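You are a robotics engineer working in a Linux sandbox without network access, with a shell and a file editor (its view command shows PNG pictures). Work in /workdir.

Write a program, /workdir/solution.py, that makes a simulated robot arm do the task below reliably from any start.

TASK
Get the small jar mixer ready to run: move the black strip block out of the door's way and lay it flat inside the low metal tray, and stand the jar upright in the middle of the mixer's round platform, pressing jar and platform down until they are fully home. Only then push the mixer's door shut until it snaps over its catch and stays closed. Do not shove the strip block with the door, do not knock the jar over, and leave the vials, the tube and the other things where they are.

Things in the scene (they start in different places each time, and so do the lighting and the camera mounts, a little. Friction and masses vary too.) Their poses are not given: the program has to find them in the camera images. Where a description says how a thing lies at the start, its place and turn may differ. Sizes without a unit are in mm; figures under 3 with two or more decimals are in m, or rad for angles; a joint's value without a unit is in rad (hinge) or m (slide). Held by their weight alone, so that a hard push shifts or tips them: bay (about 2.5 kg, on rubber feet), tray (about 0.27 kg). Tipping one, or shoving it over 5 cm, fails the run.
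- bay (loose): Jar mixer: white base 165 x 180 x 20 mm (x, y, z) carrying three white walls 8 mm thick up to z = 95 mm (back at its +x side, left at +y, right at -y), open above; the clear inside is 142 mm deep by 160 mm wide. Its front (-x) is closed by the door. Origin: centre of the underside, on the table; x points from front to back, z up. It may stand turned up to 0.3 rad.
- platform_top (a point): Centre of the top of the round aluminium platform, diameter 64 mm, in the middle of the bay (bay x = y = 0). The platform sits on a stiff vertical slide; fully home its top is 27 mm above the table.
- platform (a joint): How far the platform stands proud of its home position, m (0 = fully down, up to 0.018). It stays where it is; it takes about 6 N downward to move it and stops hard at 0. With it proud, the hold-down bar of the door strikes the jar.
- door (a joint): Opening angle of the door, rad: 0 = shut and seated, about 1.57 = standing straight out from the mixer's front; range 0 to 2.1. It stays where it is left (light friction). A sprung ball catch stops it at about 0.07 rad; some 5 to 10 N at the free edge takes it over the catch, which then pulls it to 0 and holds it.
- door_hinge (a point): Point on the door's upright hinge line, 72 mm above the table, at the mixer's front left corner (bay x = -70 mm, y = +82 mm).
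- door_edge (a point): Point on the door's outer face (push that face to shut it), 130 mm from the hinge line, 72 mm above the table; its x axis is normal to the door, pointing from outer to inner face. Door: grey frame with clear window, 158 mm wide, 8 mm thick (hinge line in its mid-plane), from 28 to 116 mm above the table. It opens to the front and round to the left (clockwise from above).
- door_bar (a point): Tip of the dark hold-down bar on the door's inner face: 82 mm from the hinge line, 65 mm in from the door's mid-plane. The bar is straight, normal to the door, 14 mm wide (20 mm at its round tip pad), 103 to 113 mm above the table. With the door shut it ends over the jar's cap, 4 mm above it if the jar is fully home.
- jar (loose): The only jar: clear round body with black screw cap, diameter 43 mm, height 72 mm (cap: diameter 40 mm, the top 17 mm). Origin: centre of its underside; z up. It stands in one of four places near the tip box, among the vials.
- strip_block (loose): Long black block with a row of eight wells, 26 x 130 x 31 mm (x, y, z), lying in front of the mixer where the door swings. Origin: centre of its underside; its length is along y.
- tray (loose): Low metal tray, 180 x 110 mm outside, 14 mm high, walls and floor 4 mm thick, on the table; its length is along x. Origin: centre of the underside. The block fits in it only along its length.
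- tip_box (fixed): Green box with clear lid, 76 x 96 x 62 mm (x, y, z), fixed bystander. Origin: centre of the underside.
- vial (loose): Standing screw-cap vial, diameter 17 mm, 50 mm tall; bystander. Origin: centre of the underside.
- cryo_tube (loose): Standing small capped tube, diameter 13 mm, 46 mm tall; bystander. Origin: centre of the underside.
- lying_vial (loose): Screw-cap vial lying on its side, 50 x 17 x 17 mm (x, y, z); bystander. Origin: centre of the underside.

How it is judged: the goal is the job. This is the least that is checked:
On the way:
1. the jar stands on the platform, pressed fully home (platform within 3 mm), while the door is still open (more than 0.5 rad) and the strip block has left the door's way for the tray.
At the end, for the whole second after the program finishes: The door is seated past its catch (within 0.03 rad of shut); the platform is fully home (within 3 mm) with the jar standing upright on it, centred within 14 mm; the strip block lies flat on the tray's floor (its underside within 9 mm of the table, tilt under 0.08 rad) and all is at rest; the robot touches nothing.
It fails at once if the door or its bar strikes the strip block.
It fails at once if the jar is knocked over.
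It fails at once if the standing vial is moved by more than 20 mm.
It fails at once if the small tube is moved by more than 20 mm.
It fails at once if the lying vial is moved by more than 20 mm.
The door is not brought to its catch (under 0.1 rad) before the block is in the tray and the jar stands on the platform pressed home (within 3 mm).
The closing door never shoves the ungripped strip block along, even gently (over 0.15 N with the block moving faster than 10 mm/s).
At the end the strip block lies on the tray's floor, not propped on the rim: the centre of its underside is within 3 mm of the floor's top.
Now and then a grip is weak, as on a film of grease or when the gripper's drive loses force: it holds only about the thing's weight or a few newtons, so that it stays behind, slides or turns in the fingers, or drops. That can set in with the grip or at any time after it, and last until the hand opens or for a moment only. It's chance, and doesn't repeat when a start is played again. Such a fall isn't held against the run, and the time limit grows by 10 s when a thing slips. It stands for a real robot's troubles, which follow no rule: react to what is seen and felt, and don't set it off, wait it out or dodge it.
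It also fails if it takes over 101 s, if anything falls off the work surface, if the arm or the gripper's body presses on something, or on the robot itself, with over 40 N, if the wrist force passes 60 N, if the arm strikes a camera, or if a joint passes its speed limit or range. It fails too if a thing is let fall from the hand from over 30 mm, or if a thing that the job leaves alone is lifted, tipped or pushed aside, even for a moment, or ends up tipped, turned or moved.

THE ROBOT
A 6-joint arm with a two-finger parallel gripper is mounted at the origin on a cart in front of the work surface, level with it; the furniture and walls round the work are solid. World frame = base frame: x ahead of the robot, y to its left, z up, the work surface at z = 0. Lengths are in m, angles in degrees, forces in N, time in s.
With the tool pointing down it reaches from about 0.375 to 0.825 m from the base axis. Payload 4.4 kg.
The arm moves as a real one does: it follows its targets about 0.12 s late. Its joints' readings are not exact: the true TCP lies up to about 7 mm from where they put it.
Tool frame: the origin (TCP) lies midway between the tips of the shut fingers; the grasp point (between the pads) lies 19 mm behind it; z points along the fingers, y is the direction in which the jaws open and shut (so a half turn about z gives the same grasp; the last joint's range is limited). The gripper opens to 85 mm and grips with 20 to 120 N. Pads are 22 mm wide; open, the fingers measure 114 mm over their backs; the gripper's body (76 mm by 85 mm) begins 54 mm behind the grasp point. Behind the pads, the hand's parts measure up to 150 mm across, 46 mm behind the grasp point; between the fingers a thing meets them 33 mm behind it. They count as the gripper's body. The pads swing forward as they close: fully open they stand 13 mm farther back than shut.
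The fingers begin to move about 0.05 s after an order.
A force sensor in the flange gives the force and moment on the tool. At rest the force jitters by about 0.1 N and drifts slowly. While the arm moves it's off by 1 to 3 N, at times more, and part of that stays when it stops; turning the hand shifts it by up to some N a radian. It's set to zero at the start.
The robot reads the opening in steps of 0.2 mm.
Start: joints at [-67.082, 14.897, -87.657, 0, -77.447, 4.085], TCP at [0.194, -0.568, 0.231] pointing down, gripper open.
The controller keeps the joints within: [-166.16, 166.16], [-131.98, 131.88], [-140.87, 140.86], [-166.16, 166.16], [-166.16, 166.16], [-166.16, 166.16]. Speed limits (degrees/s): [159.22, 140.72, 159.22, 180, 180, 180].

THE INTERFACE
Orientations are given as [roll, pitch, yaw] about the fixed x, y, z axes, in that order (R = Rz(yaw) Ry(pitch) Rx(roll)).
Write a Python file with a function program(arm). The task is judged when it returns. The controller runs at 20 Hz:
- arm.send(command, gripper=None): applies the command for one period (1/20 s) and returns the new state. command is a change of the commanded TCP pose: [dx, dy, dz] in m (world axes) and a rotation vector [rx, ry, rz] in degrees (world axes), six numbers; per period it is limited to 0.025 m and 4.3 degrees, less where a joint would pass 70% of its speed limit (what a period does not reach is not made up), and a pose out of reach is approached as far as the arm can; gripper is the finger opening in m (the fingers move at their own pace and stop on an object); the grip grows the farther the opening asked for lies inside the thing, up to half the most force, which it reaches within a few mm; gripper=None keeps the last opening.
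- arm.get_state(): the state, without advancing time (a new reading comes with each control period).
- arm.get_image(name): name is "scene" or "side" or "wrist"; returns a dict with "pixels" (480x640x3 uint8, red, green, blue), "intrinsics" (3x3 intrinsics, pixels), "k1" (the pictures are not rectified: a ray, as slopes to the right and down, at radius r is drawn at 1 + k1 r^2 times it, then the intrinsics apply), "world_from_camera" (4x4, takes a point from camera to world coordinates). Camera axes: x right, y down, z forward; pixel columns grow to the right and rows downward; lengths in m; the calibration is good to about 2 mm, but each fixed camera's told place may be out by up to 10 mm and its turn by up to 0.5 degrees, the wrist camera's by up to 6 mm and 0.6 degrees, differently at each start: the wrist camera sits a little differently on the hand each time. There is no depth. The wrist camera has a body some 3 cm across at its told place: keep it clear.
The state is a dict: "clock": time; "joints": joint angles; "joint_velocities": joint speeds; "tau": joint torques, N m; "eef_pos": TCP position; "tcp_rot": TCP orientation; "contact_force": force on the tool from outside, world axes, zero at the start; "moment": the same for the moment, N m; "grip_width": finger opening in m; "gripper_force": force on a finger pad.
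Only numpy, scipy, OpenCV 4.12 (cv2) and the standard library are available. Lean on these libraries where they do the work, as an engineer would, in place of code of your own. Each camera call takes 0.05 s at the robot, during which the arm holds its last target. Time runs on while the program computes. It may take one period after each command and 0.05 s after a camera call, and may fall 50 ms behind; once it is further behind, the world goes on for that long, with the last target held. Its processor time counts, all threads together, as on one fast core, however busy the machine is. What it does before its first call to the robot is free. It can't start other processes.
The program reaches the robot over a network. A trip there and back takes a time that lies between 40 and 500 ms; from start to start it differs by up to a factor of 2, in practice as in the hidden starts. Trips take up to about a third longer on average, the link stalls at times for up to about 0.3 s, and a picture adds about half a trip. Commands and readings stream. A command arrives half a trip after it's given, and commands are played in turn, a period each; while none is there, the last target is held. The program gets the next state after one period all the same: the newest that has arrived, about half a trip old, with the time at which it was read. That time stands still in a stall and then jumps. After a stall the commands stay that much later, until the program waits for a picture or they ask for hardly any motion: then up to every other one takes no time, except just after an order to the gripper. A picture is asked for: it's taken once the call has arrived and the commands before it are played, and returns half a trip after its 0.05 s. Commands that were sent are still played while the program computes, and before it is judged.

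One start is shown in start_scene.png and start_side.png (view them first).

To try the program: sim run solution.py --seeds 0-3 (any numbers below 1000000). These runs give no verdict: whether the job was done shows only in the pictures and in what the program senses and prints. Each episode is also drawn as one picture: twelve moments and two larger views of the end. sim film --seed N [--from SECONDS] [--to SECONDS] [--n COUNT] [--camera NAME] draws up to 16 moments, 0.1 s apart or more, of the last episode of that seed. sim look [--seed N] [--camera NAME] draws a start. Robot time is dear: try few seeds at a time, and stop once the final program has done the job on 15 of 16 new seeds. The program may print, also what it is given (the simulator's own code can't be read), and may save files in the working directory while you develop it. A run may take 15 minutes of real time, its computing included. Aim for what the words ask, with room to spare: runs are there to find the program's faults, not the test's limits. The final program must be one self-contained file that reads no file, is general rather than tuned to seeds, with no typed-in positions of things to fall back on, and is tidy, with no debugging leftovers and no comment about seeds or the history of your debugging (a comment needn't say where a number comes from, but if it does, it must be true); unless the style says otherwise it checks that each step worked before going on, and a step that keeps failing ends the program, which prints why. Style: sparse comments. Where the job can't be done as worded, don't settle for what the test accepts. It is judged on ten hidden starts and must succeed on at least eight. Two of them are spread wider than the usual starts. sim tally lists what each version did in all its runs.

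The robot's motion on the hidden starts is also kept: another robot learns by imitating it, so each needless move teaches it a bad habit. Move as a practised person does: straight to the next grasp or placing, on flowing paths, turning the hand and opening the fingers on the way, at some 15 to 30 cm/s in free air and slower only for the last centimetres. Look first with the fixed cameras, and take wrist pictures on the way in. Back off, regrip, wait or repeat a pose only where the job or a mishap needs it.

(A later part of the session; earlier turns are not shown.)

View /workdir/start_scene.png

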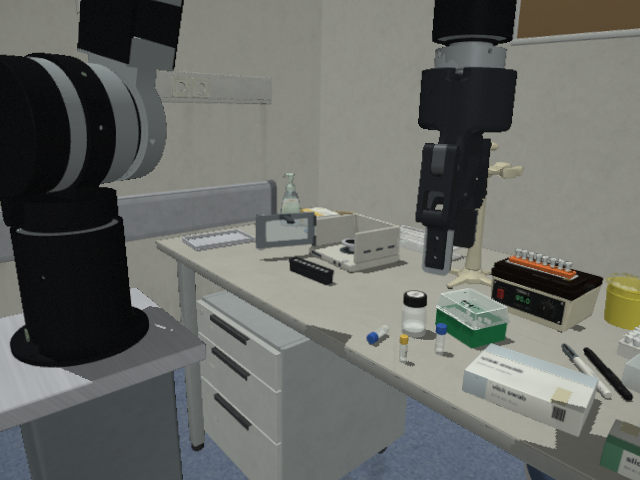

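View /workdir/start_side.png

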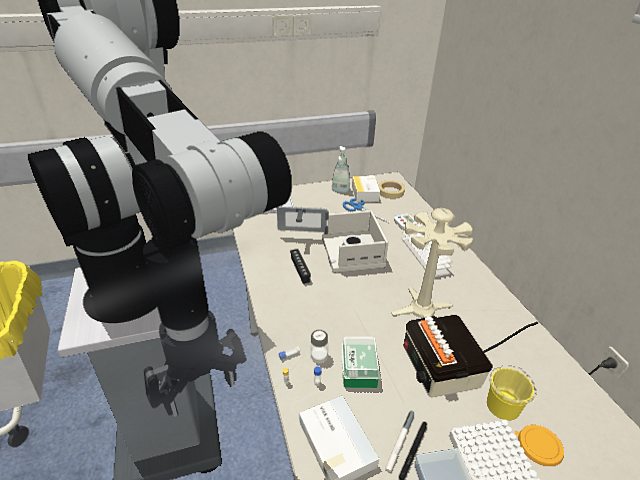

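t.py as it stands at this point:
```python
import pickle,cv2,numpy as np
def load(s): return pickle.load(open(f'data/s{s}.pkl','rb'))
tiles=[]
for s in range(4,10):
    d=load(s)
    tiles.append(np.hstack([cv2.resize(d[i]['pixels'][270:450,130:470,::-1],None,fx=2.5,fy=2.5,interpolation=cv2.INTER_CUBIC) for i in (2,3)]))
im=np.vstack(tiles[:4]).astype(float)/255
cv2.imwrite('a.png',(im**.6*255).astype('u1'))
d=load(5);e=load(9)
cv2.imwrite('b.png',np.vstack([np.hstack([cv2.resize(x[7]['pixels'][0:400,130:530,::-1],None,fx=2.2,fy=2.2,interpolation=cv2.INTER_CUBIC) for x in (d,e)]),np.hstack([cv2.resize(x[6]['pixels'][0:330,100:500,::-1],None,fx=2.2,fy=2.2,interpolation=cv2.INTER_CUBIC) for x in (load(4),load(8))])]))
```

```bash
cd /workdir; cat > vis.py <<'E'
import itertools

import cv2
import numpy as np
from scipy.spatial.transform import Rotation

cv2.setNumThreads(1)

BLOCK_SIZE = np.array([0.026, 0.130, 0.031])
JAR_HEIGHT, JAR_WIDTH, CAP_WIDTH, CAP_HEIGHT = 0.072, 0.043, 0.040, 0.017
TRAY_SIZE, TRAY_WALL = np.array([0.180, 0.110, 0.014]), 0.004
PLATFORM_HOME, PLATFORM_TRAVEL, MAT_WIDTH = 0.027, 0.018, 0.046
HINGE = np.array([-0.070, 0.082, 0.0])
DOOR_WIDTH, DOOR_TOP, DOOR_BOTTOM, DOOR_HALF = 0.158, 0.116, 0.028, 0.004
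BAR_AT, BAR_LENGTH = 0.082, 0.065
REACH = (0.375, 0.825)


# ---------------------------------------------------------------- geometry
# A pose is [x, y, z, yaw].

def turn(yaw):
    c, s = np.cos(yaw), np.sin(yaw)
    return np.array([[c, -s, 0], [s, c, 0], [0, 0, 1]])


def to_world(pose, points):
    return np.asarray(points) @ turn(pose[3]).T + pose[:3]


def to_local(pose, points):
    return (np.asarray(points) - pose[:3]) @ turn(pose[3])


def nearest_half_turn(yaw, to):
    return to + (yaw - to + np.pi / 2) % np.pi - np.pi / 2


def corners(xs, ys, zs):
    return np.array(list(itertools.product(xs, ys, zs)), float)


def circle(diameter, z, n=24):
    a = np.linspace(0, 2 * np.pi, n, endpoint=False)
    return np.c_[diameter / 2 * np.cos(a), diameter / 2 * np.sin(a), np.full(n, z)]


def edge_samples(segments, step=0.005):
    """Rows of [point, direction, sign]; sign 1 means darker on the right of the line in the picture, 0 either side."""
    rows = []
    for a, b, sign in segments:
        a, d = np.asarray(a, float), np.subtract(b, a)
        length = np.linalg.norm(d)
        n = max(1, int(length / step))
        t = (np.arange(n)[:, None] + 0.5) / n
        rows.append(np.c_[a + t * d, np.tile(d / length, (n, 1)), np.full(n, sign)])
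    return np.vstack(rows)


def door_pose(bay, angle):
    """The door's frame: origin on the hinge line, x from outer to inner face, free edge towards -y."""
    return np.r_[to_world(bay, HINGE), bay[3] - angle]


# ---------------------------------------------------------------- pictures

class View:
    def __init__(self, image, world_from_camera=None):
        self.rgb = np.ascontiguousarray(image["pixels"])
        self.K, self.k1 = np.asarray(image["intrinsics"]), image["k1"]
        T = np.asarray(image["world_from_camera"] if world_from_camera is None else world_from_camera)
        self.R, self.eye = T[:3, :3], T[:3, 3]
        self.gray = cv2.GaussianBlur(cv2.cvtColor(self.rgb, cv2.COLOR_RGB2GRAY).astype(np.float32), (0, 0), 0.7)
        self.clear = np.zeros(self.gray.shape, np.uint8)
        self.clear[3:-3, 3:-3] = 1

    def project(self, points):
        c = (points - self.eye) @ self.R
        s = np.clip(c[..., :2] / np.maximum(c[..., 2:], 1e-3), -2, 2)
        return s * (1 + self.k1 * (s * s).sum(-1, keepdims=True)) * self.K[[0, 1], [0, 1]] + self.K[:2, 2]

    def on_plane(self, pixels, z):
        s = cv2.undistortPoints(np.reshape(pixels, (-1, 1, 2)).astype(float), self.K, np.array([self.k1, 0, 0, 0]))[:, 0]
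        rays = np.c_[s, np.ones(len(s))] @ self.R.T
        return self.eye + rays * (z - self.eye[2]) / np.minimum(rays[:, 2:], -1e-3)

    def sample(self, layer, uv):
        return cv2.remap(layer, np.atleast_3d(uv).astype(np.float32) if uv.ndim == 3 else uv[None].astype(np.float32), None,
                         cv2.INTER_LINEAR).reshape(uv.shape[:-1] + layer.shape[2:])

    def hide(self, points):
        hull = cv2.convexHull(self.project(points).astype(np.int32))
        cv2.fillConvexPoly(self.clear, hull, 0)
        cv2.polylines(self.clear, [hull], True, 0, 5)

    def profiles(self, pose, edges, reach):
        """Relative brightness steps across the model's edges, at pixel offsets -reach..reach."""
        points = to_world(pose, edges[:, :3])
        uv = self.project(points)
        along = self.project(points + 1e-3 * edges[:, 3:6] @ turn(pose[3]).T) - uv
        normal = along[:, ::-1] * [1, -1] / (np.linalg.norm(along, axis=1, keepdims=True) + 1e-9)
        g = self.sample(self.gray, uv[:, None] + np.arange(-reach - 1, reach + 2)[:, None] * normal[:, None])
        step = (g[:, 2:] - g[:, :-2]) / (g.mean(1, keepdims=True) + 20)
        step = np.where(edges[:, 6:] == 0, np.abs(step), step * edges[:, 6:])
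        return uv, normal, step, self.sample(self.clear, uv) > 0


class Outline:
    """The silhouette of a dark convex body."""

    def __init__(self, vertices):
        self.vertices = vertices

    def __call__(self, view, pose):
        uv = view.project(to_world(pose, self.vertices)).astype(np.float32)
        hull = self.vertices[cv2.convexHull(uv, returnPoints=False)[:, 0]]
        return edge_samples([(a, b, 1) for a, b in zip(hull, np.roll(hull, -1, 0))])


def fit(views, model, pose, free, reaches=(6, 4, 2, 2)):
    """Moves the free parts of the pose until the model's edges lie on edges in the pictures."""
    pose = np.array(pose, float)
    for reach in reaches:
        rows, gaps, weights = [], [], []
        for view in views:
            edges = model(view, pose)
            uv, normal, step, seen = view.profiles(pose, edges, reach + 1)
            offsets = np.arange(-reach, reach + 1)
            best = (np.minimum(step[:, 1:-1], 0.3) + 0.2 * step[:, 1:-1]) * np.exp(-0.5 * (offsets / reach) ** 2)
            i, k = np.arange(len(uv)), best.argmax(1)
            a, b, c = step[i, k], step[i, k + 1], step[i, k + 2]
            gaps.append(offsets[k] + np.clip((c - a) / (2 * np.maximum(2 * b - a - c, 1e-6)), -1, 1))
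            weights.append(seen * np.clip(b / 0.15, 0, 1) ** 2)
            moved = [view.project(to_world(pose + 1e-4 * np.eye(4)[j], edges[:, :3])) for j in free]
            rows.append(np.array([((m - uv) * normal).sum(1) / 1e-4 for m in moved]).T)
        J, gap, weight = np.vstack(rows), np.concatenate(gaps), np.concatenate(weights)
        damping = np.diag(np.array([3e4, 3e4, 3e4, 1e2])[free])
        change = np.zeros(len(free))
        for scale in (reach, reach / 2, 0.7, 0.7):
            w = weight / (1 + ((gap - J @ change) / scale) ** 2)
            change = np.linalg.solve(J.T * w @ J + damping, J.T * w @ gap)
        pose[free] += change
    return pose


def support(views, model, pose, full=0.15, reach=1):
    """How much of the model's edges the pictures show, 0 to 1."""
    found, seen_count, total = 0.0, 0, 0
    for view in views:
        _, _, step, seen = view.profiles(pose, model(view, pose), reach)
        found += np.clip(step.max(1) / full, 0, 1)[seen].sum()
        seen_count, total = seen_count + seen.sum(), total + len(seen)
    return found / max(seen_count, 0.5 * total / len(views))


# ---------------------------------------------------------------- the things

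BLOCK = Outline(corners([-0.013, 0.013], [-0.065, 0.065], [0, 0.031]))
CAP = Outline(np.vstack([circle(CAP_WIDTH, JAR_HEIGHT - CAP_HEIGHT), circle(CAP_WIDTH, JAR_HEIGHT)]))
MAT = Outline(circle(MAT_WIDTH, 0.0))


def dark_blobs(view):
    mser = cv2.MSER_create(delta=4, min_area=40, max_area=20000, max_variation=0.5)
    mser.setPass2Only(True)
    gray = np.where(view.clear, view.gray, 255).astype(np.uint8)
    return [cv2.convexHull(r) for r in mser.detectRegions(255 - gray)[0]]


def find_dark(view, model, z=0.0, turns=False):
    """Poses on the table, best first, at which a dark blob has the model's silhouette."""
    if not hasattr(view, "blobs"):
        view.blobs = dark_blobs(view)
    middle = z + model.vertices[:, 2].mean()
    found, tried = [], []
    for hull in view.blobs:
        m = cv2.moments(hull)
        if m["m00"] < 30:
            continue
        centre = view.on_plane([m["m10"] / m["m00"], m["m01"] / m["m00"]], middle)[0]
        if not REACH[0] - 0.07 < np.hypot(*centre[:2]) < REACH[1] or centre[0] < 0.25:
            continue
        pose = np.r_[centre[:2], z, 0.0]
        if turns:
            dx, dy = cv2.fitLine(view.on_plane(hull, middle)[:, :2].astype(np.float32), cv2.DIST_L2, 0, 0.01, 0.01)[:2, 0]
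            pose[3] = np.arctan2(-dx, dy)
        expected = cv2.convexHull(view.project(to_world(pose, model.vertices)).astype(np.float32))
        shared = cv2.intersectConvexConvex(expected, hull.astype(np.float32))[0]
        if shared < 0.5 * (cv2.contourArea(expected) + m["m00"] - shared):
            continue
        if any(np.linalg.norm(centre - t) < 0.004 for t in tried):
            continue
        tried.append(centre)
        pose = fit([view], model, pose, [0, 1, 3] if turns else [0, 1])
        found.append((support([view], model, pose, full=0.4), pose))
    return sorted(found, key=lambda f: -f[0])


PAD_EDGES = edge_samples([
    ((0.011, -0.048, -0.013), (0.011, -0.044, -0.013), 1), ((0.006, -0.0427, -0.013), (-0.008, -0.0427, -0.013), 1),
    ((-0.011, -0.0427, -0.019), (-0.011, -0.0427, -0.040), 1),
    ((0.011, 0.044, -0.013), (0.011, 0.048, -0.013), 1), ((-0.008, 0.0427, -0.013), (0.006, 0.0427, -0.013), 1),
    ((-0.011, 0.0427, -0.040), (-0.011, 0.0427, -0.019), 1)], step=0.001)


def tool_pose(state):
    T = np.eye(4)
    T[:3, :3] = Rotation.from_euler("xyz", state["tcp_rot"], degrees=True).as_matrix()
    T[:3, 3] = state["eef_pos"]
    return T


def calibrate_wrist(image, state):
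    """The camera's told pose on the hand and its true one, from where it sees the open fingers."""
    told = np.linalg.inv(tool_pose(state)) @ image["world_from_camera"]
    view = View(image, told)
    pads = lambda *_: PAD_EDGES
    shifts = corners(*[np.linspace(-0.006, 0.006, 7)] * 2, [-0.003, 0.003], [0]) if 0 else [np.array([x, y, z, 0]) for x, y, z in corners(*[np.linspace(-0.006, 0.006, 7)] * 2, [-0.003, 0.003])]
    shift = max(shifts, key=lambda s: support([view], pads, s, 0.4, 3))
    shift = fit([view], pads, shift, [0, 1, 2])
    true = told.copy()
    true[:3, 3] -= shift[:3]
    return told, true, support([view], pads, shift, 0.3)
E
cat > t.py <<'E'
import pickle,time
from vis import *
np.set_printoptions(precision=4,suppress=True,linewidth=200)
def load(s): return pickle.load(open(f'data/s{s}.pkl','rb'))
def draw(im,v,model,pose,col=(0,0,255),k=1):
    for u in v.project(to_world(pose,model(v,pose)[:,:3])): cv2.circle(im,tuple(((u+.5)*k*8-4).astype(int)),8,col,-1,cv2.LINE_AA,3)
if __name__=='__main__':
  tiles=[]
  for s in range(4,10):
    d=load(s);t=time.process_time()
    told,true,q=calibrate_wrist(d[2],d[2]['state']);print(s,'cal',true[:3,3]-told[:3,3],q,time.process_time()-t)
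    v=View(d[2],true);im=cv2.resize(v.rgb[...,::-1],None,fx=3,fy=3);draw(im,v,lambda*_:PAD_EDGES,np.zeros(4),k=3);tiles.append(im[840:1260,420:1380])
    for i in (0,1,3,6,7):
        t=time.process_time()
        v=View(d[i],d[i]['world_from_camera']@np.linalg.inv(told)@true if i>1 else None)
        for n,m,z,tr in (('block',BLOCK,0,True),('cap',CAP,0,False),('mat',MAT,.036,False)):
            f=find_dark(v,m,z,tr)
            if f: print('  ',i,n,[(round(float(a),2),b) for a,b in f[:3]], fit([v],m,f[0][1],[0,1,2,3] if tr else [0,1,2],(2,2,2,2)) if i>1 else '')
        print('      t',round(time.process_time()-t,3),len(v.blobs))
  cv2.imwrite('a.png',np.vstack([np.hstack(tiles[i:i+2]) for i in (0,2,4)]))
E
python3 t.py
```

View /workdir/a.png

```text
4 cal [-0.0019 -0.0013 -0.0037] 0.8215409160639422 0.0304701639999998
   0 block [(0.99, array([ 0.4462,  0.1072,  0.    , -0.2455])), (0.99, array([ 0.4461,  0.1072,  0.    , -0.2453])), (0.99, array([ 0.4461,  0.1072,  0.    , -0.2455]))] 
   0 cap [(0.69, array([ 0.3629, -0.0323,  0.    ,  0.    ])), (0.65, array([ 0.2925, -0.7127,  0.    ,  0.    ])), (0.65, array([ 0.2923, -0.7128,  0.    ,  0.    ]))] 
   0 mat [(0.88, array([ 0.5041, -0.379 ,  0.036 ,  0.    ])), (0.69, array([ 0.3243, -0.7093,  0.036 ,  0.    ])), (0.65, array([ 0.3244, -0.7093,  0.036 ,  0.    ]))] 
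      t 0.23 322
   1 block [(1.0, array([ 0.4443,  0.0948,  0.    , -0.2315])), (0.63, array([ 0.6229,  0.1135,  0.    , -1.8677])), (0.5, array([ 0.6575, -0.443 ,  0.    , -0.1841]))] 
   1 cap [(0.97, array([ 0.4624, -0.4114,  0.    ,  0.    ])), (0.97, array([ 0.4624, -0.4114,  0.    ,  0.    ])), (0.5, array([ 0.4457, -0.4509,  0.    ,  0.    ]))] 
   1 mat [(0.87, array([ 0.4702, -0.3924,  0.036 ,  0.    ])), (0.86, array([ 0.4701, -0.3926,  0.036 ,  0.    ])), (0.46, array([ 0.4521, -0.4356,  0.036 ,  0.    ]))] 
      t 0.204 388
   3 block [(0.85, array([ 0.4512,  0.1055,  0.    , -0.2046])), (0.68, array([ 0.4475,  0.0883,  0.    , -0.2132])), (0.21, array([ 0.5935,  0.0779,  0.    , -2.0805]))] [ 0.4508  0.1126 -0.0152 -0.2182]
      t 0.037 24
   6 block [(0.14, array([ 0.4347, -0.5171,  0.    , -2.1366])), (0.13, array([ 0.6089, -0.3284,  0.    , -0.1293])), (0.13, array([ 0.6128, -0.337 ,  0.    , -0.0352]))] [ 0.4324 -0.5198 -0.0043 -2.1263]
   6 cap [(1.0, array([ 0.4724, -0.4009,  0.    ,  0.    ])), (1.0, array([ 0.4726, -0.4006,  0.    ,  0.    ])), (0.4, array([ 0.4823, -0.3879,  0.    ,  0.    ]))] [ 0.47   -0.4043 -0.0092  0.    ]
   6 mat [(0.89, array([ 0.4645, -0.4131,  0.036 ,  0.    ])), (0.82, array([ 0.4654, -0.4114,  0.036 ,  0.    ])), (0.37, array([ 0.4766, -0.396 ,  0.036 ,  0.    ]))] [ 0.468  -0.4076  0.0483  0.    ]
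      t 0.147 123
   7 block [(0.25, array([ 0.4997,  0.2401,  0.    , -1.9868]))] [ 0.4993  0.2411 -0.0013 -1.9871]
   7 cap [(0.69, array([0.6323, 0.1239, 0.    , 0.    ])), (0.38, array([0.6337, 0.1106, 0.    , 0.    ])), (0.37, array([0.6367, 0.1117, 0.    , 0.    ]))] [0.6324 0.1232 0.0012 0.    ]
   7 mat [(1.0, array([0.6298, 0.1413, 0.036 , 0.    ])), (0.4, array([0.6338, 0.121 , 0.036 , 0.    ])), (0.4, array([0.6339, 0.1209, 0.036 , 0.    ]))] [0.6299 0.1403 0.0379 0.    ]
      t 0.176 105
5 cal [-0.0054 -0.0026 -0.0019] 0.8337700479050988 0.029358986000000087
   0 block [(1.0, array([ 0.4778, -0.0795,  0.    , -3.0363])), (1.0, array([ 0.4778, -0.0795,  0.    , -3.0365])), (1.0, array([ 0.4778, -0.0795,  0.    ,  0.1052]))] 
   0 cap [(0.69, array([ 0.2949, -0.7112,  0.    ,  0.    ])), (0.66, array([ 0.4446, -0.2937,  0.    ,  0.    ])), (0.66, array([ 0.4446, -0.2937,  0.    ,  0.    ]))] 
   0 mat [(0.94, array([ 0.486 , -0.2616,  0.036 ,  0.    ])), (0.72, array([ 0.6087, -0.0506,  0.036 ,  0.    ])), (0.52, array([ 0.3265, -0.6979,  0.036 ,  0.    ]))] 
      t 0.3 366
   1 block [(1.0, array([ 0.478 , -0.0699,  0.    , -2.9966])), (1.0, array([ 0.478 , -0.0699,  0.    , -2.9965])), (1.0, array([ 0.478 , -0.0699,  0.    , -2.9965]))] 
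   1 cap [(0.94, array([ 0.4418, -0.2882,  0.    ,  0.    ])), (0.94, array([ 0.4418, -0.2882,  0.    ,  0.    ])), (0.68, array([ 0.4306, -0.3295,  0.    ,  0.    ]))] 
   1 mat [(0.92, array([ 0.6618, -0.005 ,  0.036 ,  0.    ])), (0.82, array([ 0.4483, -0.2653,  0.036 ,  0.    ])), (0.78, array([ 0.4478, -0.2669,  0.036 ,  0.    ]))] 
      t 0.286 574
   3 block [(0.97, array([ 0.4826, -0.0743,  0.    , -2.9738]))] [ 0.4831 -0.0755 -0.0094 -2.9711]
   3 cap [(0.61, array([ 0.6402, -0.0199,  0.    ,  0.    ])), (0.4, array([ 0.6272, -0.0228,  0.    ,  0.    ]))] [ 0.6386 -0.0203  0.0022  0.    ]
   3 mat [(1.0, array([ 0.6638, -0.0137,  0.036 ,  0.    ])), (0.44, array([ 0.6399, -0.0181,  0.036 ,  0.    ])), (0.43, array([ 0.6401, -0.0161,  0.036 ,  0.    ]))] [ 0.663  -0.0139  0.0371  0.    ]
      t 0.129 119
   6 block [(0.91, array([ 0.4837, -0.0737,  0.    , -2.9693])), (0.72, array([ 0.4871, -0.0933,  0.    , -2.9697])), (0.14, array([ 0.4353, -0.515 ,  0.    , -1.8988]))] [ 0.4822 -0.0691 -0.0101 -2.9735]
   6 cap [(1.0, array([ 0.4489, -0.2901,  0.    ,  0.    ])), (0.45, array([ 0.6071, -0.0987,  0.    ,  0.    ])), (0.31, array([ 0.4603, -0.2884,  0.    ,  0.    ]))] [ 0.4465 -0.2902 -0.0081  0.    ]
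   6 mat [(1.0, array([ 0.4389, -0.2901,  0.036 ,  0.    ])), (0.29, array([ 0.612 , -0.0841,  0.036 ,  0.    ])), (0.28, array([ 0.4513, -0.2891,  0.036 ,  0.    ]))] [ 0.4408 -0.2901  0.0409  0.    ]
      t 0.156 178
   7 block [(0.24, array([ 0.6221, -0.2374,  0.    , -2.3543])), (0.21, array([ 0.4411, -0.2918,  0.    , -0.7708])), (0.16, array([ 0.6214, -0.2091,  0.    , -2.2946]))] [ 0.6217 -0.2386 -0.0038 -2.3329]
   7 cap [(1.0, array([ 0.6613, -0.0134,  0.    ,  0.    ])), (0.99, array([ 0.4472, -0.2872,  0.    ,  0.    ])), (0.39, array([ 0.6504, -0.0091,  0.    ,  0.    ]))] [ 0.661  -0.0134  0.0044  0.    ]
   7 mat [(1.0, array([ 0.6629, -0.0135,  0.036 ,  0.    ])), (0.83, array([ 0.4328, -0.307 ,  0.036 ,  0.    ])), (0.83, array([ 0.4328, -0.307 ,  0.036 ,  0.    ]))] [ 0.6628 -0.0135  0.0362  0.    ]
      t 0.241 266
6 cal [-0.0009 -0.0031  0.0053] 0.8814557247962325 0.01861314000000025
   0 block [(0.98, array([ 0.5223, -0.013 ,  0.    , -0.3131])), (0.98, array([ 0.5223, -0.013 ,  0.    , -0.3134])), (0.98, array([ 0.5223, -0.013 ,  0.    , -0.3135]))] 
   0 cap [(0.73, array([ 0.4801, -0.2421,  0.    ,  0.    ])), (0.71, array([0.6682, 0.3119, 0.    , 0.    ])), (0.37, array([ 0.4716, -0.6551,  0.    ,  0.    ]))] 
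   0 mat [(0.9, array([ 0.5218, -0.2082,  0.036 ,  0.    ])), (0.82, array([0.6539, 0.0256, 0.036 , 0.    ])), (0.82, array([0.654 , 0.0256, 0.036 , 0.    ]))] 
      t 0.313 315
   1 block [(1.0, array([ 0.5195, -0.0216,  0.    , -0.3136])), (0.73, array([ 0.8   ,  0.1354,  0.    , -0.0742])), (0.69, array([ 0.6726, -0.4299,  0.    , -0.2089]))] 
   1 cap [(0.89, array([ 0.4755, -0.2468,  0.    ,  0.    ])), (0.89, array([ 0.4755, -0.2469,  0.    ,  0.    ])), (0.89, array([ 0.4755, -0.2469,  0.    ,  0.    ]))] 
   1 mat [(1.0, array([0.6978, 0.0487, 0.036 , 0.    ])), (0.79, array([ 0.4826, -0.226 ,  0.036 ,  0.    ])), (0.78, array([ 0.4826, -0.226 ,  0.036 ,  0.    ]))] 
      t 0.35 496
   3 block [(0.86, array([ 0.513 , -0.028 ,  0.    , -0.3129]))] [ 0.5162 -0.0279 -0.019  -0.2936]
   3 cap [(0.58, array([0.6623, 0.0255, 0.    , 0.    ])), (0.39, array([0.6476, 0.0202, 0.    , 0.    ])), (0.37, array([0.6495, 0.0166, 0.    , 0.    ]))] [0.66   0.0244 0.0027 0.    ]
   3 mat [(1.0, array([0.689, 0.038, 0.036, 0.   ])), (0.38, array([0.6619, 0.0284, 0.036 , 0.    ])), (0.38, array([0.6641, 0.0236, 0.036 , 0.    ]))] [0.6852 0.0363 0.041  0.    ]
      t 0.166 99
   6 block [(0.47, array([ 0.5038, -0.0528,  0.    , -0.2442])), (0.13, array([ 0.4341, -0.5152,  0.    , -2.0987]))] [ 0.4965 -0.0387 -0.0309 -0.2929]
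   6 cap [(1.0, array([ 0.4711, -0.2536,  0.    ,  0.    ])), (0.21, array([ 0.5093, -0.0936,  0.    ,  0.    ]))] [ 0.4693 -0.2528 -0.007   0.    ]
   6 mat [(1.0, array([ 0.4628, -0.2493,  0.036 ,  0.    ]))] [ 0.464  -0.2499  0.04    0.    ]
      t 0.159 134
   7 block [(0.72, array([ 0.5109, -0.0269,  0.    , -0.3369])), (0.2, array([ 0.5828, -0.2287,  0.    , -2.5621])), (0.14, array([ 0.6796, -0.0423,  0.    , -1.542 ]))] [ 0.5022 -0.0261 -0.0225 -0.2873]
   7 cap [(1.0, array([0.681 , 0.0315, 0.    , 0.    ])), (0.79, array([ 0.4716, -0.25  ,  0.    ,  0.    ])), (0.38, array([0.6724, 0.021 , 0.    , 0.    ]))] [0.6807 0.0311 0.0016 0.    ]
   7 mat [(1.0, array([0.6844, 0.0369, 0.036 , 0.    ])), (0.73, array([ 0.4579, -0.2678,  0.036 ,  0.    ])), (0.73, array([ 0.4579, -0.2678,  0.036 ,  0.    ]))] [0.6841 0.0365 0.0385 0.    ]
      t 0.264 165
7 cal [-0.0009  0.0004  0.0023] 0.8682798284113915 0.032550367999999885
   0 block [(1.0, array([ 0.4942,  0.0604,  0.    , -0.231 ])), (1.0, array([ 0.4942,  0.0604,  0.    , -0.2309])), (1.0, array([ 0.4942,  0.0604,  0.    , -0.2309]))] 
   0 cap [(0.63, array([ 0.3808, -0.3153,  0.    ,  0.    ])), (0.61, array([ 0.2763, -0.7182,  0.    ,  0.    ])), (0.61, array([ 0.2775, -0.7179,  0.    ,  0.    ]))] 
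   0 mat [(0.86, array([ 0.4202, -0.2826,  0.036 ,  0.    ])), (0.69, array([ 0.3116, -0.7134,  0.036 ,  0.    ])), (0.69, array([ 0.3116, -0.7135,  0.036 ,  0.    ]))] 
      t 0.352 337
   1 block [(1.0, array([ 0.493 ,  0.0709,  0.    , -0.1855])), (1.0, array([ 0.493 ,  0.0709,  0.    , -0.1855])), (0.77, array([ 0.3065, -0.1851,  0.    , -0.0834]))] 
   1 cap [(0.93, array([ 0.384 , -0.3049,  0.    ,  0.    ])), (0.93, array([ 0.384 , -0.3049,  0.    ,  0.    ])), (0.65, array([0.5033, 0.0997, 0.    , 0.    ]))] 
   1 mat [(0.83, array([ 0.3897, -0.2811,  0.036 ,  0.    ])), (0.79, array([ 0.389 , -0.2834,  0.036 ,  0.    ])), (0.79, array([ 0.389 , -0.2836,  0.036 ,  0.    ]))] 
      t 0.354 441
   3 block [(0.85, array([ 0.4992,  0.0691,  0.    , -0.1828])), (0.52, array([ 0.6964,  0.0295,  0.    , -1.6673]))] [ 0.5017  0.0765 -0.0125 -0.175 ]
   3 cap [(0.57, array([0.6622, 0.086 , 0.    , 0.    ])), (0.39, array([0.6474, 0.077 , 0.    , 0.    ]))] [0.6582 0.0829 0.0048 0.    ]
   3 mat [(1.0, array([0.6891, 0.1058, 0.036 , 0.    ])), (0.41, array([0.6621, 0.0862, 0.036 , 0.    ]))] [0.6836 0.1018 0.0431 0.    ]
      t 0.145 81
   6 block [(0.12, array([ 0.4349, -0.5173,  0.    , -2.0195]))] [ 0.4371 -0.5147  0.0039 -2.105 ]
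   6 cap [(0.99, array([ 0.3926, -0.3086,  0.    ,  0.    ])), (0.99, array([ 0.3926, -0.3086,  0.    ,  0.    ])), (0.06, array([ 0.475 , -0.2716,  0.    ,  0.    ]))] [ 0.3875 -0.3091 -0.0095  0.    ]
   6 mat [(0.84, array([ 0.376 , -0.3102,  0.036 ,  0.    ])), (0.73, array([ 0.3791, -0.3099,  0.036 ,  0.    ])), (0.46, array([ 0.4079, -0.3074,  0.036 ,  0.    ]))] [ 0.3828 -0.3095  0.0483  0.    ]
      t 0.162 134
   7 block [(0.25, array([ 0.5483, -0.2334,  0.    , -2.3037])), (0.18, array([ 0.556 , -0.2125,  0.    , -2.4492]))] [ 0.5499 -0.2319  0.0024 -2.3212]
   7 cap [(0.76, array([0.6803, 0.089 , 0.    , 0.    ])), (0.41, array([0.6771, 0.0744, 0.    , 0.    ])), (0.38, array([0.6733, 0.0762, 0.    , 0.    ]))] [0.6799 0.0876 0.0031 0.    ]
   7 mat [(1.0, array([0.6837, 0.1023, 0.036 , 0.    ])), (0.8, array([ 0.3742, -0.3293,  0.036 ,  0.    ])), (0.41, array([0.678 , 0.0824, 0.036 , 0.    ]))] [0.6831 0.1003 0.0411 0.    ]
      t 0.244 160
8 cal [0.     0.001  0.0018] 0.8737847869220772 0.030691991000000307
   0 block [(0.93, array([0.4867, 0.0138, 0.    , 0.0996])), (0.93, array([0.4867, 0.0138, 0.    , 0.0994])), (0.51, array([ 0.5033,  0.0357,  0.    , -0.3048]))] 
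   0 cap [(0.7, array([ 0.5308, -0.3843,  0.    ,  0.    ])), (0.56, array([0.5973, 0.3222, 0.    , 0.    ])), (0.49, array([ 0.3002, -0.7152,  0.    ,  0.    ]))] 
   0 mat [(0.99, array([0.6517, 0.1261, 0.036 , 0.    ])), (0.93, array([0.6015, 0.0711, 0.036 , 0.    ])), (0.93, array([0.6006, 0.0716, 0.036 , 0.    ]))] 
      t 0.294 276
   1 block [(0.99, array([ 0.4817,  0.0008,  0.    , -3.0072])), (0.99, array([ 0.4817,  0.0007,  0.    , -3.007 ])), (0.99, array([ 0.4817,  0.0007,  0.    , -3.0073]))] 
   1 cap [(0.92, array([ 0.5211, -0.3976,  0.    ,  0.    ])), (0.92, array([ 0.5211, -0.3976,  0.    ,  0.    ])), (0.92, array([ 0.5211, -0.3976,  0.    ,  0.    ]))] 
   1 mat [(0.96, array([0.6377, 0.1066, 0.036 , 0.    ])), (0.83, array([ 0.5303, -0.3782,  0.036 ,  0.    ])), (0.81, array([ 0.53  , -0.3789,  0.036 ,  0.    ]))] 
      t 0.34 380
   3 block [(0.85, array([ 0.4813,  0.0232,  0.    , -3.0042])), (0.35, array([ 0.6821,  0.0569,  0.    , -1.3334])), (0.35, array([ 0.4759,  0.1623,  0.    , -1.7081]))] [ 0.4837  0.0254 -0.0185 -2.9818]
      t 0.065 48
   6 block [(0.18, array([ 0.5997, -0.3243,  0.    , -0.1923])), (0.17, array([ 0.4319, -0.5185,  0.    , -2.0751])), (0.1, array([ 0.6164, -0.3446,  0.    , -0.1782]))] [ 0.6001 -0.3255 -0.0035 -0.1958]
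   6 cap [(1.0, array([ 0.5246, -0.3816,  0.    ,  0.    ])), (0.4, array([ 0.4919, -0.0731,  0.    ,  0.    ]))] [ 0.5241 -0.3837 -0.0067  0.    ]
   6 mat [(1.0, array([ 0.5223, -0.3914,  0.036 ,  0.    ])), (0.32, array([ 0.4868, -0.0506,  0.036 ,  0.    ]))] [ 0.5228 -0.3893  0.0422  0.    ]
      t 0.16 147
   7 block [(0.76, array([ 0.483 ,  0.0208,  0.    , -2.9817]))] [ 0.4791  0.0204 -0.0067 -2.984 ]
   7 cap [(0.71, array([0.6392, 0.1069, 0.    , 0.    ])), (0.36, array([0.6407, 0.0939, 0.    , 0.    ])), (0.36, array([0.6408, 0.0939, 0.    , 0.    ]))] [ 0.6391  0.1073 -0.0007  0.    ]
   7 mat [(1.0, array([0.6373, 0.1229, 0.036 , 0.    ])), (0.46, array([0.6423, 0.1039, 0.036 , 0.    ])), (0.46, array([0.6423, 0.1038, 0.036 , 0.    ]))] [0.6373 0.1224 0.0372 0.    ]
      t 0.206 166
9 cal [-0.001  -0.0036  0.0021] 0.8780534066328213 0.028421909999999606
   0 block [(0.97, array([ 0.5399, -0.122 ,  0.    ,  0.0969])), (0.97, array([ 0.5399, -0.122 ,  0.    ,  0.096 ])), (0.97, array([ 0.5399, -0.122 ,  0.    ,  0.0963]))] 
   0 cap [(0.73, array([ 0.5947, -0.1214,  0.    ,  0.    ])), (0.7, array([ 0.5958, -0.1195,  0.    ,  0.    ])), (0.66, array([ 0.4416, -0.3405,  0.    ,  0.    ]))] 
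   0 mat [(1.0, array([ 0.7236, -0.0141,  0.036 ,  0.    ])), (0.97, array([ 0.4843, -0.3117,  0.036 ,  0.    ])), (0.97, array([ 0.4843, -0.3118,  0.036 ,  0.    ]))] 
      t 0.352 405
   1 block [(1.0, array([ 0.5239, -0.1308,  0.    , -3.031 ])), (1.0, array([ 0.5239, -0.1308,  0.    , -3.0319])), (0.63, array([ 0.7193, -0.0818,  0.    , -1.5046]))] 
   1 cap [(0.83, array([ 0.429, -0.346,  0.   ,  0.   ])), (0.83, array([ 0.429, -0.346,  0.   ,  0.   ])), (0.83, array([ 0.429, -0.346,  0.   ,  0.   ]))] 
   1 mat [(1.0, array([ 0.6801, -0.0383,  0.036 ,  0.    ])), (0.78, array([ 0.4351, -0.3249,  0.036 ,  0.    ])), (0.77, array([ 0.4347, -0.3261,  0.036 ,  0.    ]))] 
      t 0.343 432
   3 block [(0.71, array([ 0.5355, -0.1336,  0.    , -2.9812])), (0.69, array([ 0.5343, -0.1335,  0.    , -3.0263]))] [ 0.5425 -0.133  -0.0309 -3.0083]
   3 cap [(0.6, array([ 0.6658, -0.0508,  0.    ,  0.    ])), (0.31, array([ 0.6485, -0.0552,  0.    ,  0.    ])), (0.21, array([ 0.6566, -0.1306,  0.    ,  0.    ]))] [ 0.6604 -0.0513  0.0063  0.    ]
   3 mat [(1.0, array([ 0.6922, -0.0479,  0.036 ,  0.    ])), (0.31, array([ 0.6622, -0.0512,  0.036 ,  0.    ])), (0.19, array([ 0.6738, -0.1348,  0.036 ,  0.    ]))] [ 0.6867 -0.0484  0.0433  0.    ]
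      t 0.14 61
   6 block [(0.74, array([ 0.5368, -0.1345,  0.    , -3.0105])), (0.17, array([ 0.6223, -0.0995,  0.    , -2.9424])), (0.15, array([ 0.5549, -0.2868,  0.    , -2.8475]))] [ 0.5366 -0.1304 -0.0058 -3.0092]
   6 cap [(0.94, array([ 0.4425, -0.3464,  0.    ,  0.    ]))] [ 0.4398 -0.3477 -0.0074  0.    ]
   6 mat [(0.82, array([ 0.4304, -0.3528,  0.036 ,  0.    ])), (0.09, array([ 0.4955, -0.0483,  0.036 ,  0.    ]))] [ 0.4354 -0.3503  0.0469  0.    ]
      t 0.143 120
   7 block [(0.68, array([ 0.5358, -0.1326,  0.    , -3.0447])), (0.59, array([ 0.6987, -0.1447,  0.    , -1.4053])), (0.48, array([ 0.6821, -0.1476,  0.    , -1.3964]))] [ 0.5278 -0.1375 -0.0219 -3.0051]
   7 cap [(1.0, array([ 0.6857, -0.0442,  0.    ,  0.    ])), (0.44, array([ 0.6754, -0.0328,  0.    ,  0.    ])), (0.43, array([ 0.6745, -0.0333,  0.    ,  0.    ]))] [ 0.6847 -0.0432  0.0066  0.    ]
   7 mat [(1.0, array([ 0.6897, -0.0479,  0.036 ,  0.    ])), (1.0, array([ 0.6897, -0.048 ,  0.036 ,  0.    ])), (0.45, array([ 0.4525, -0.3133,  0.036 ,  0.    ]))] [ 0.6887 -0.0471  0.0429  0.    ]
      t 0.264 139
```

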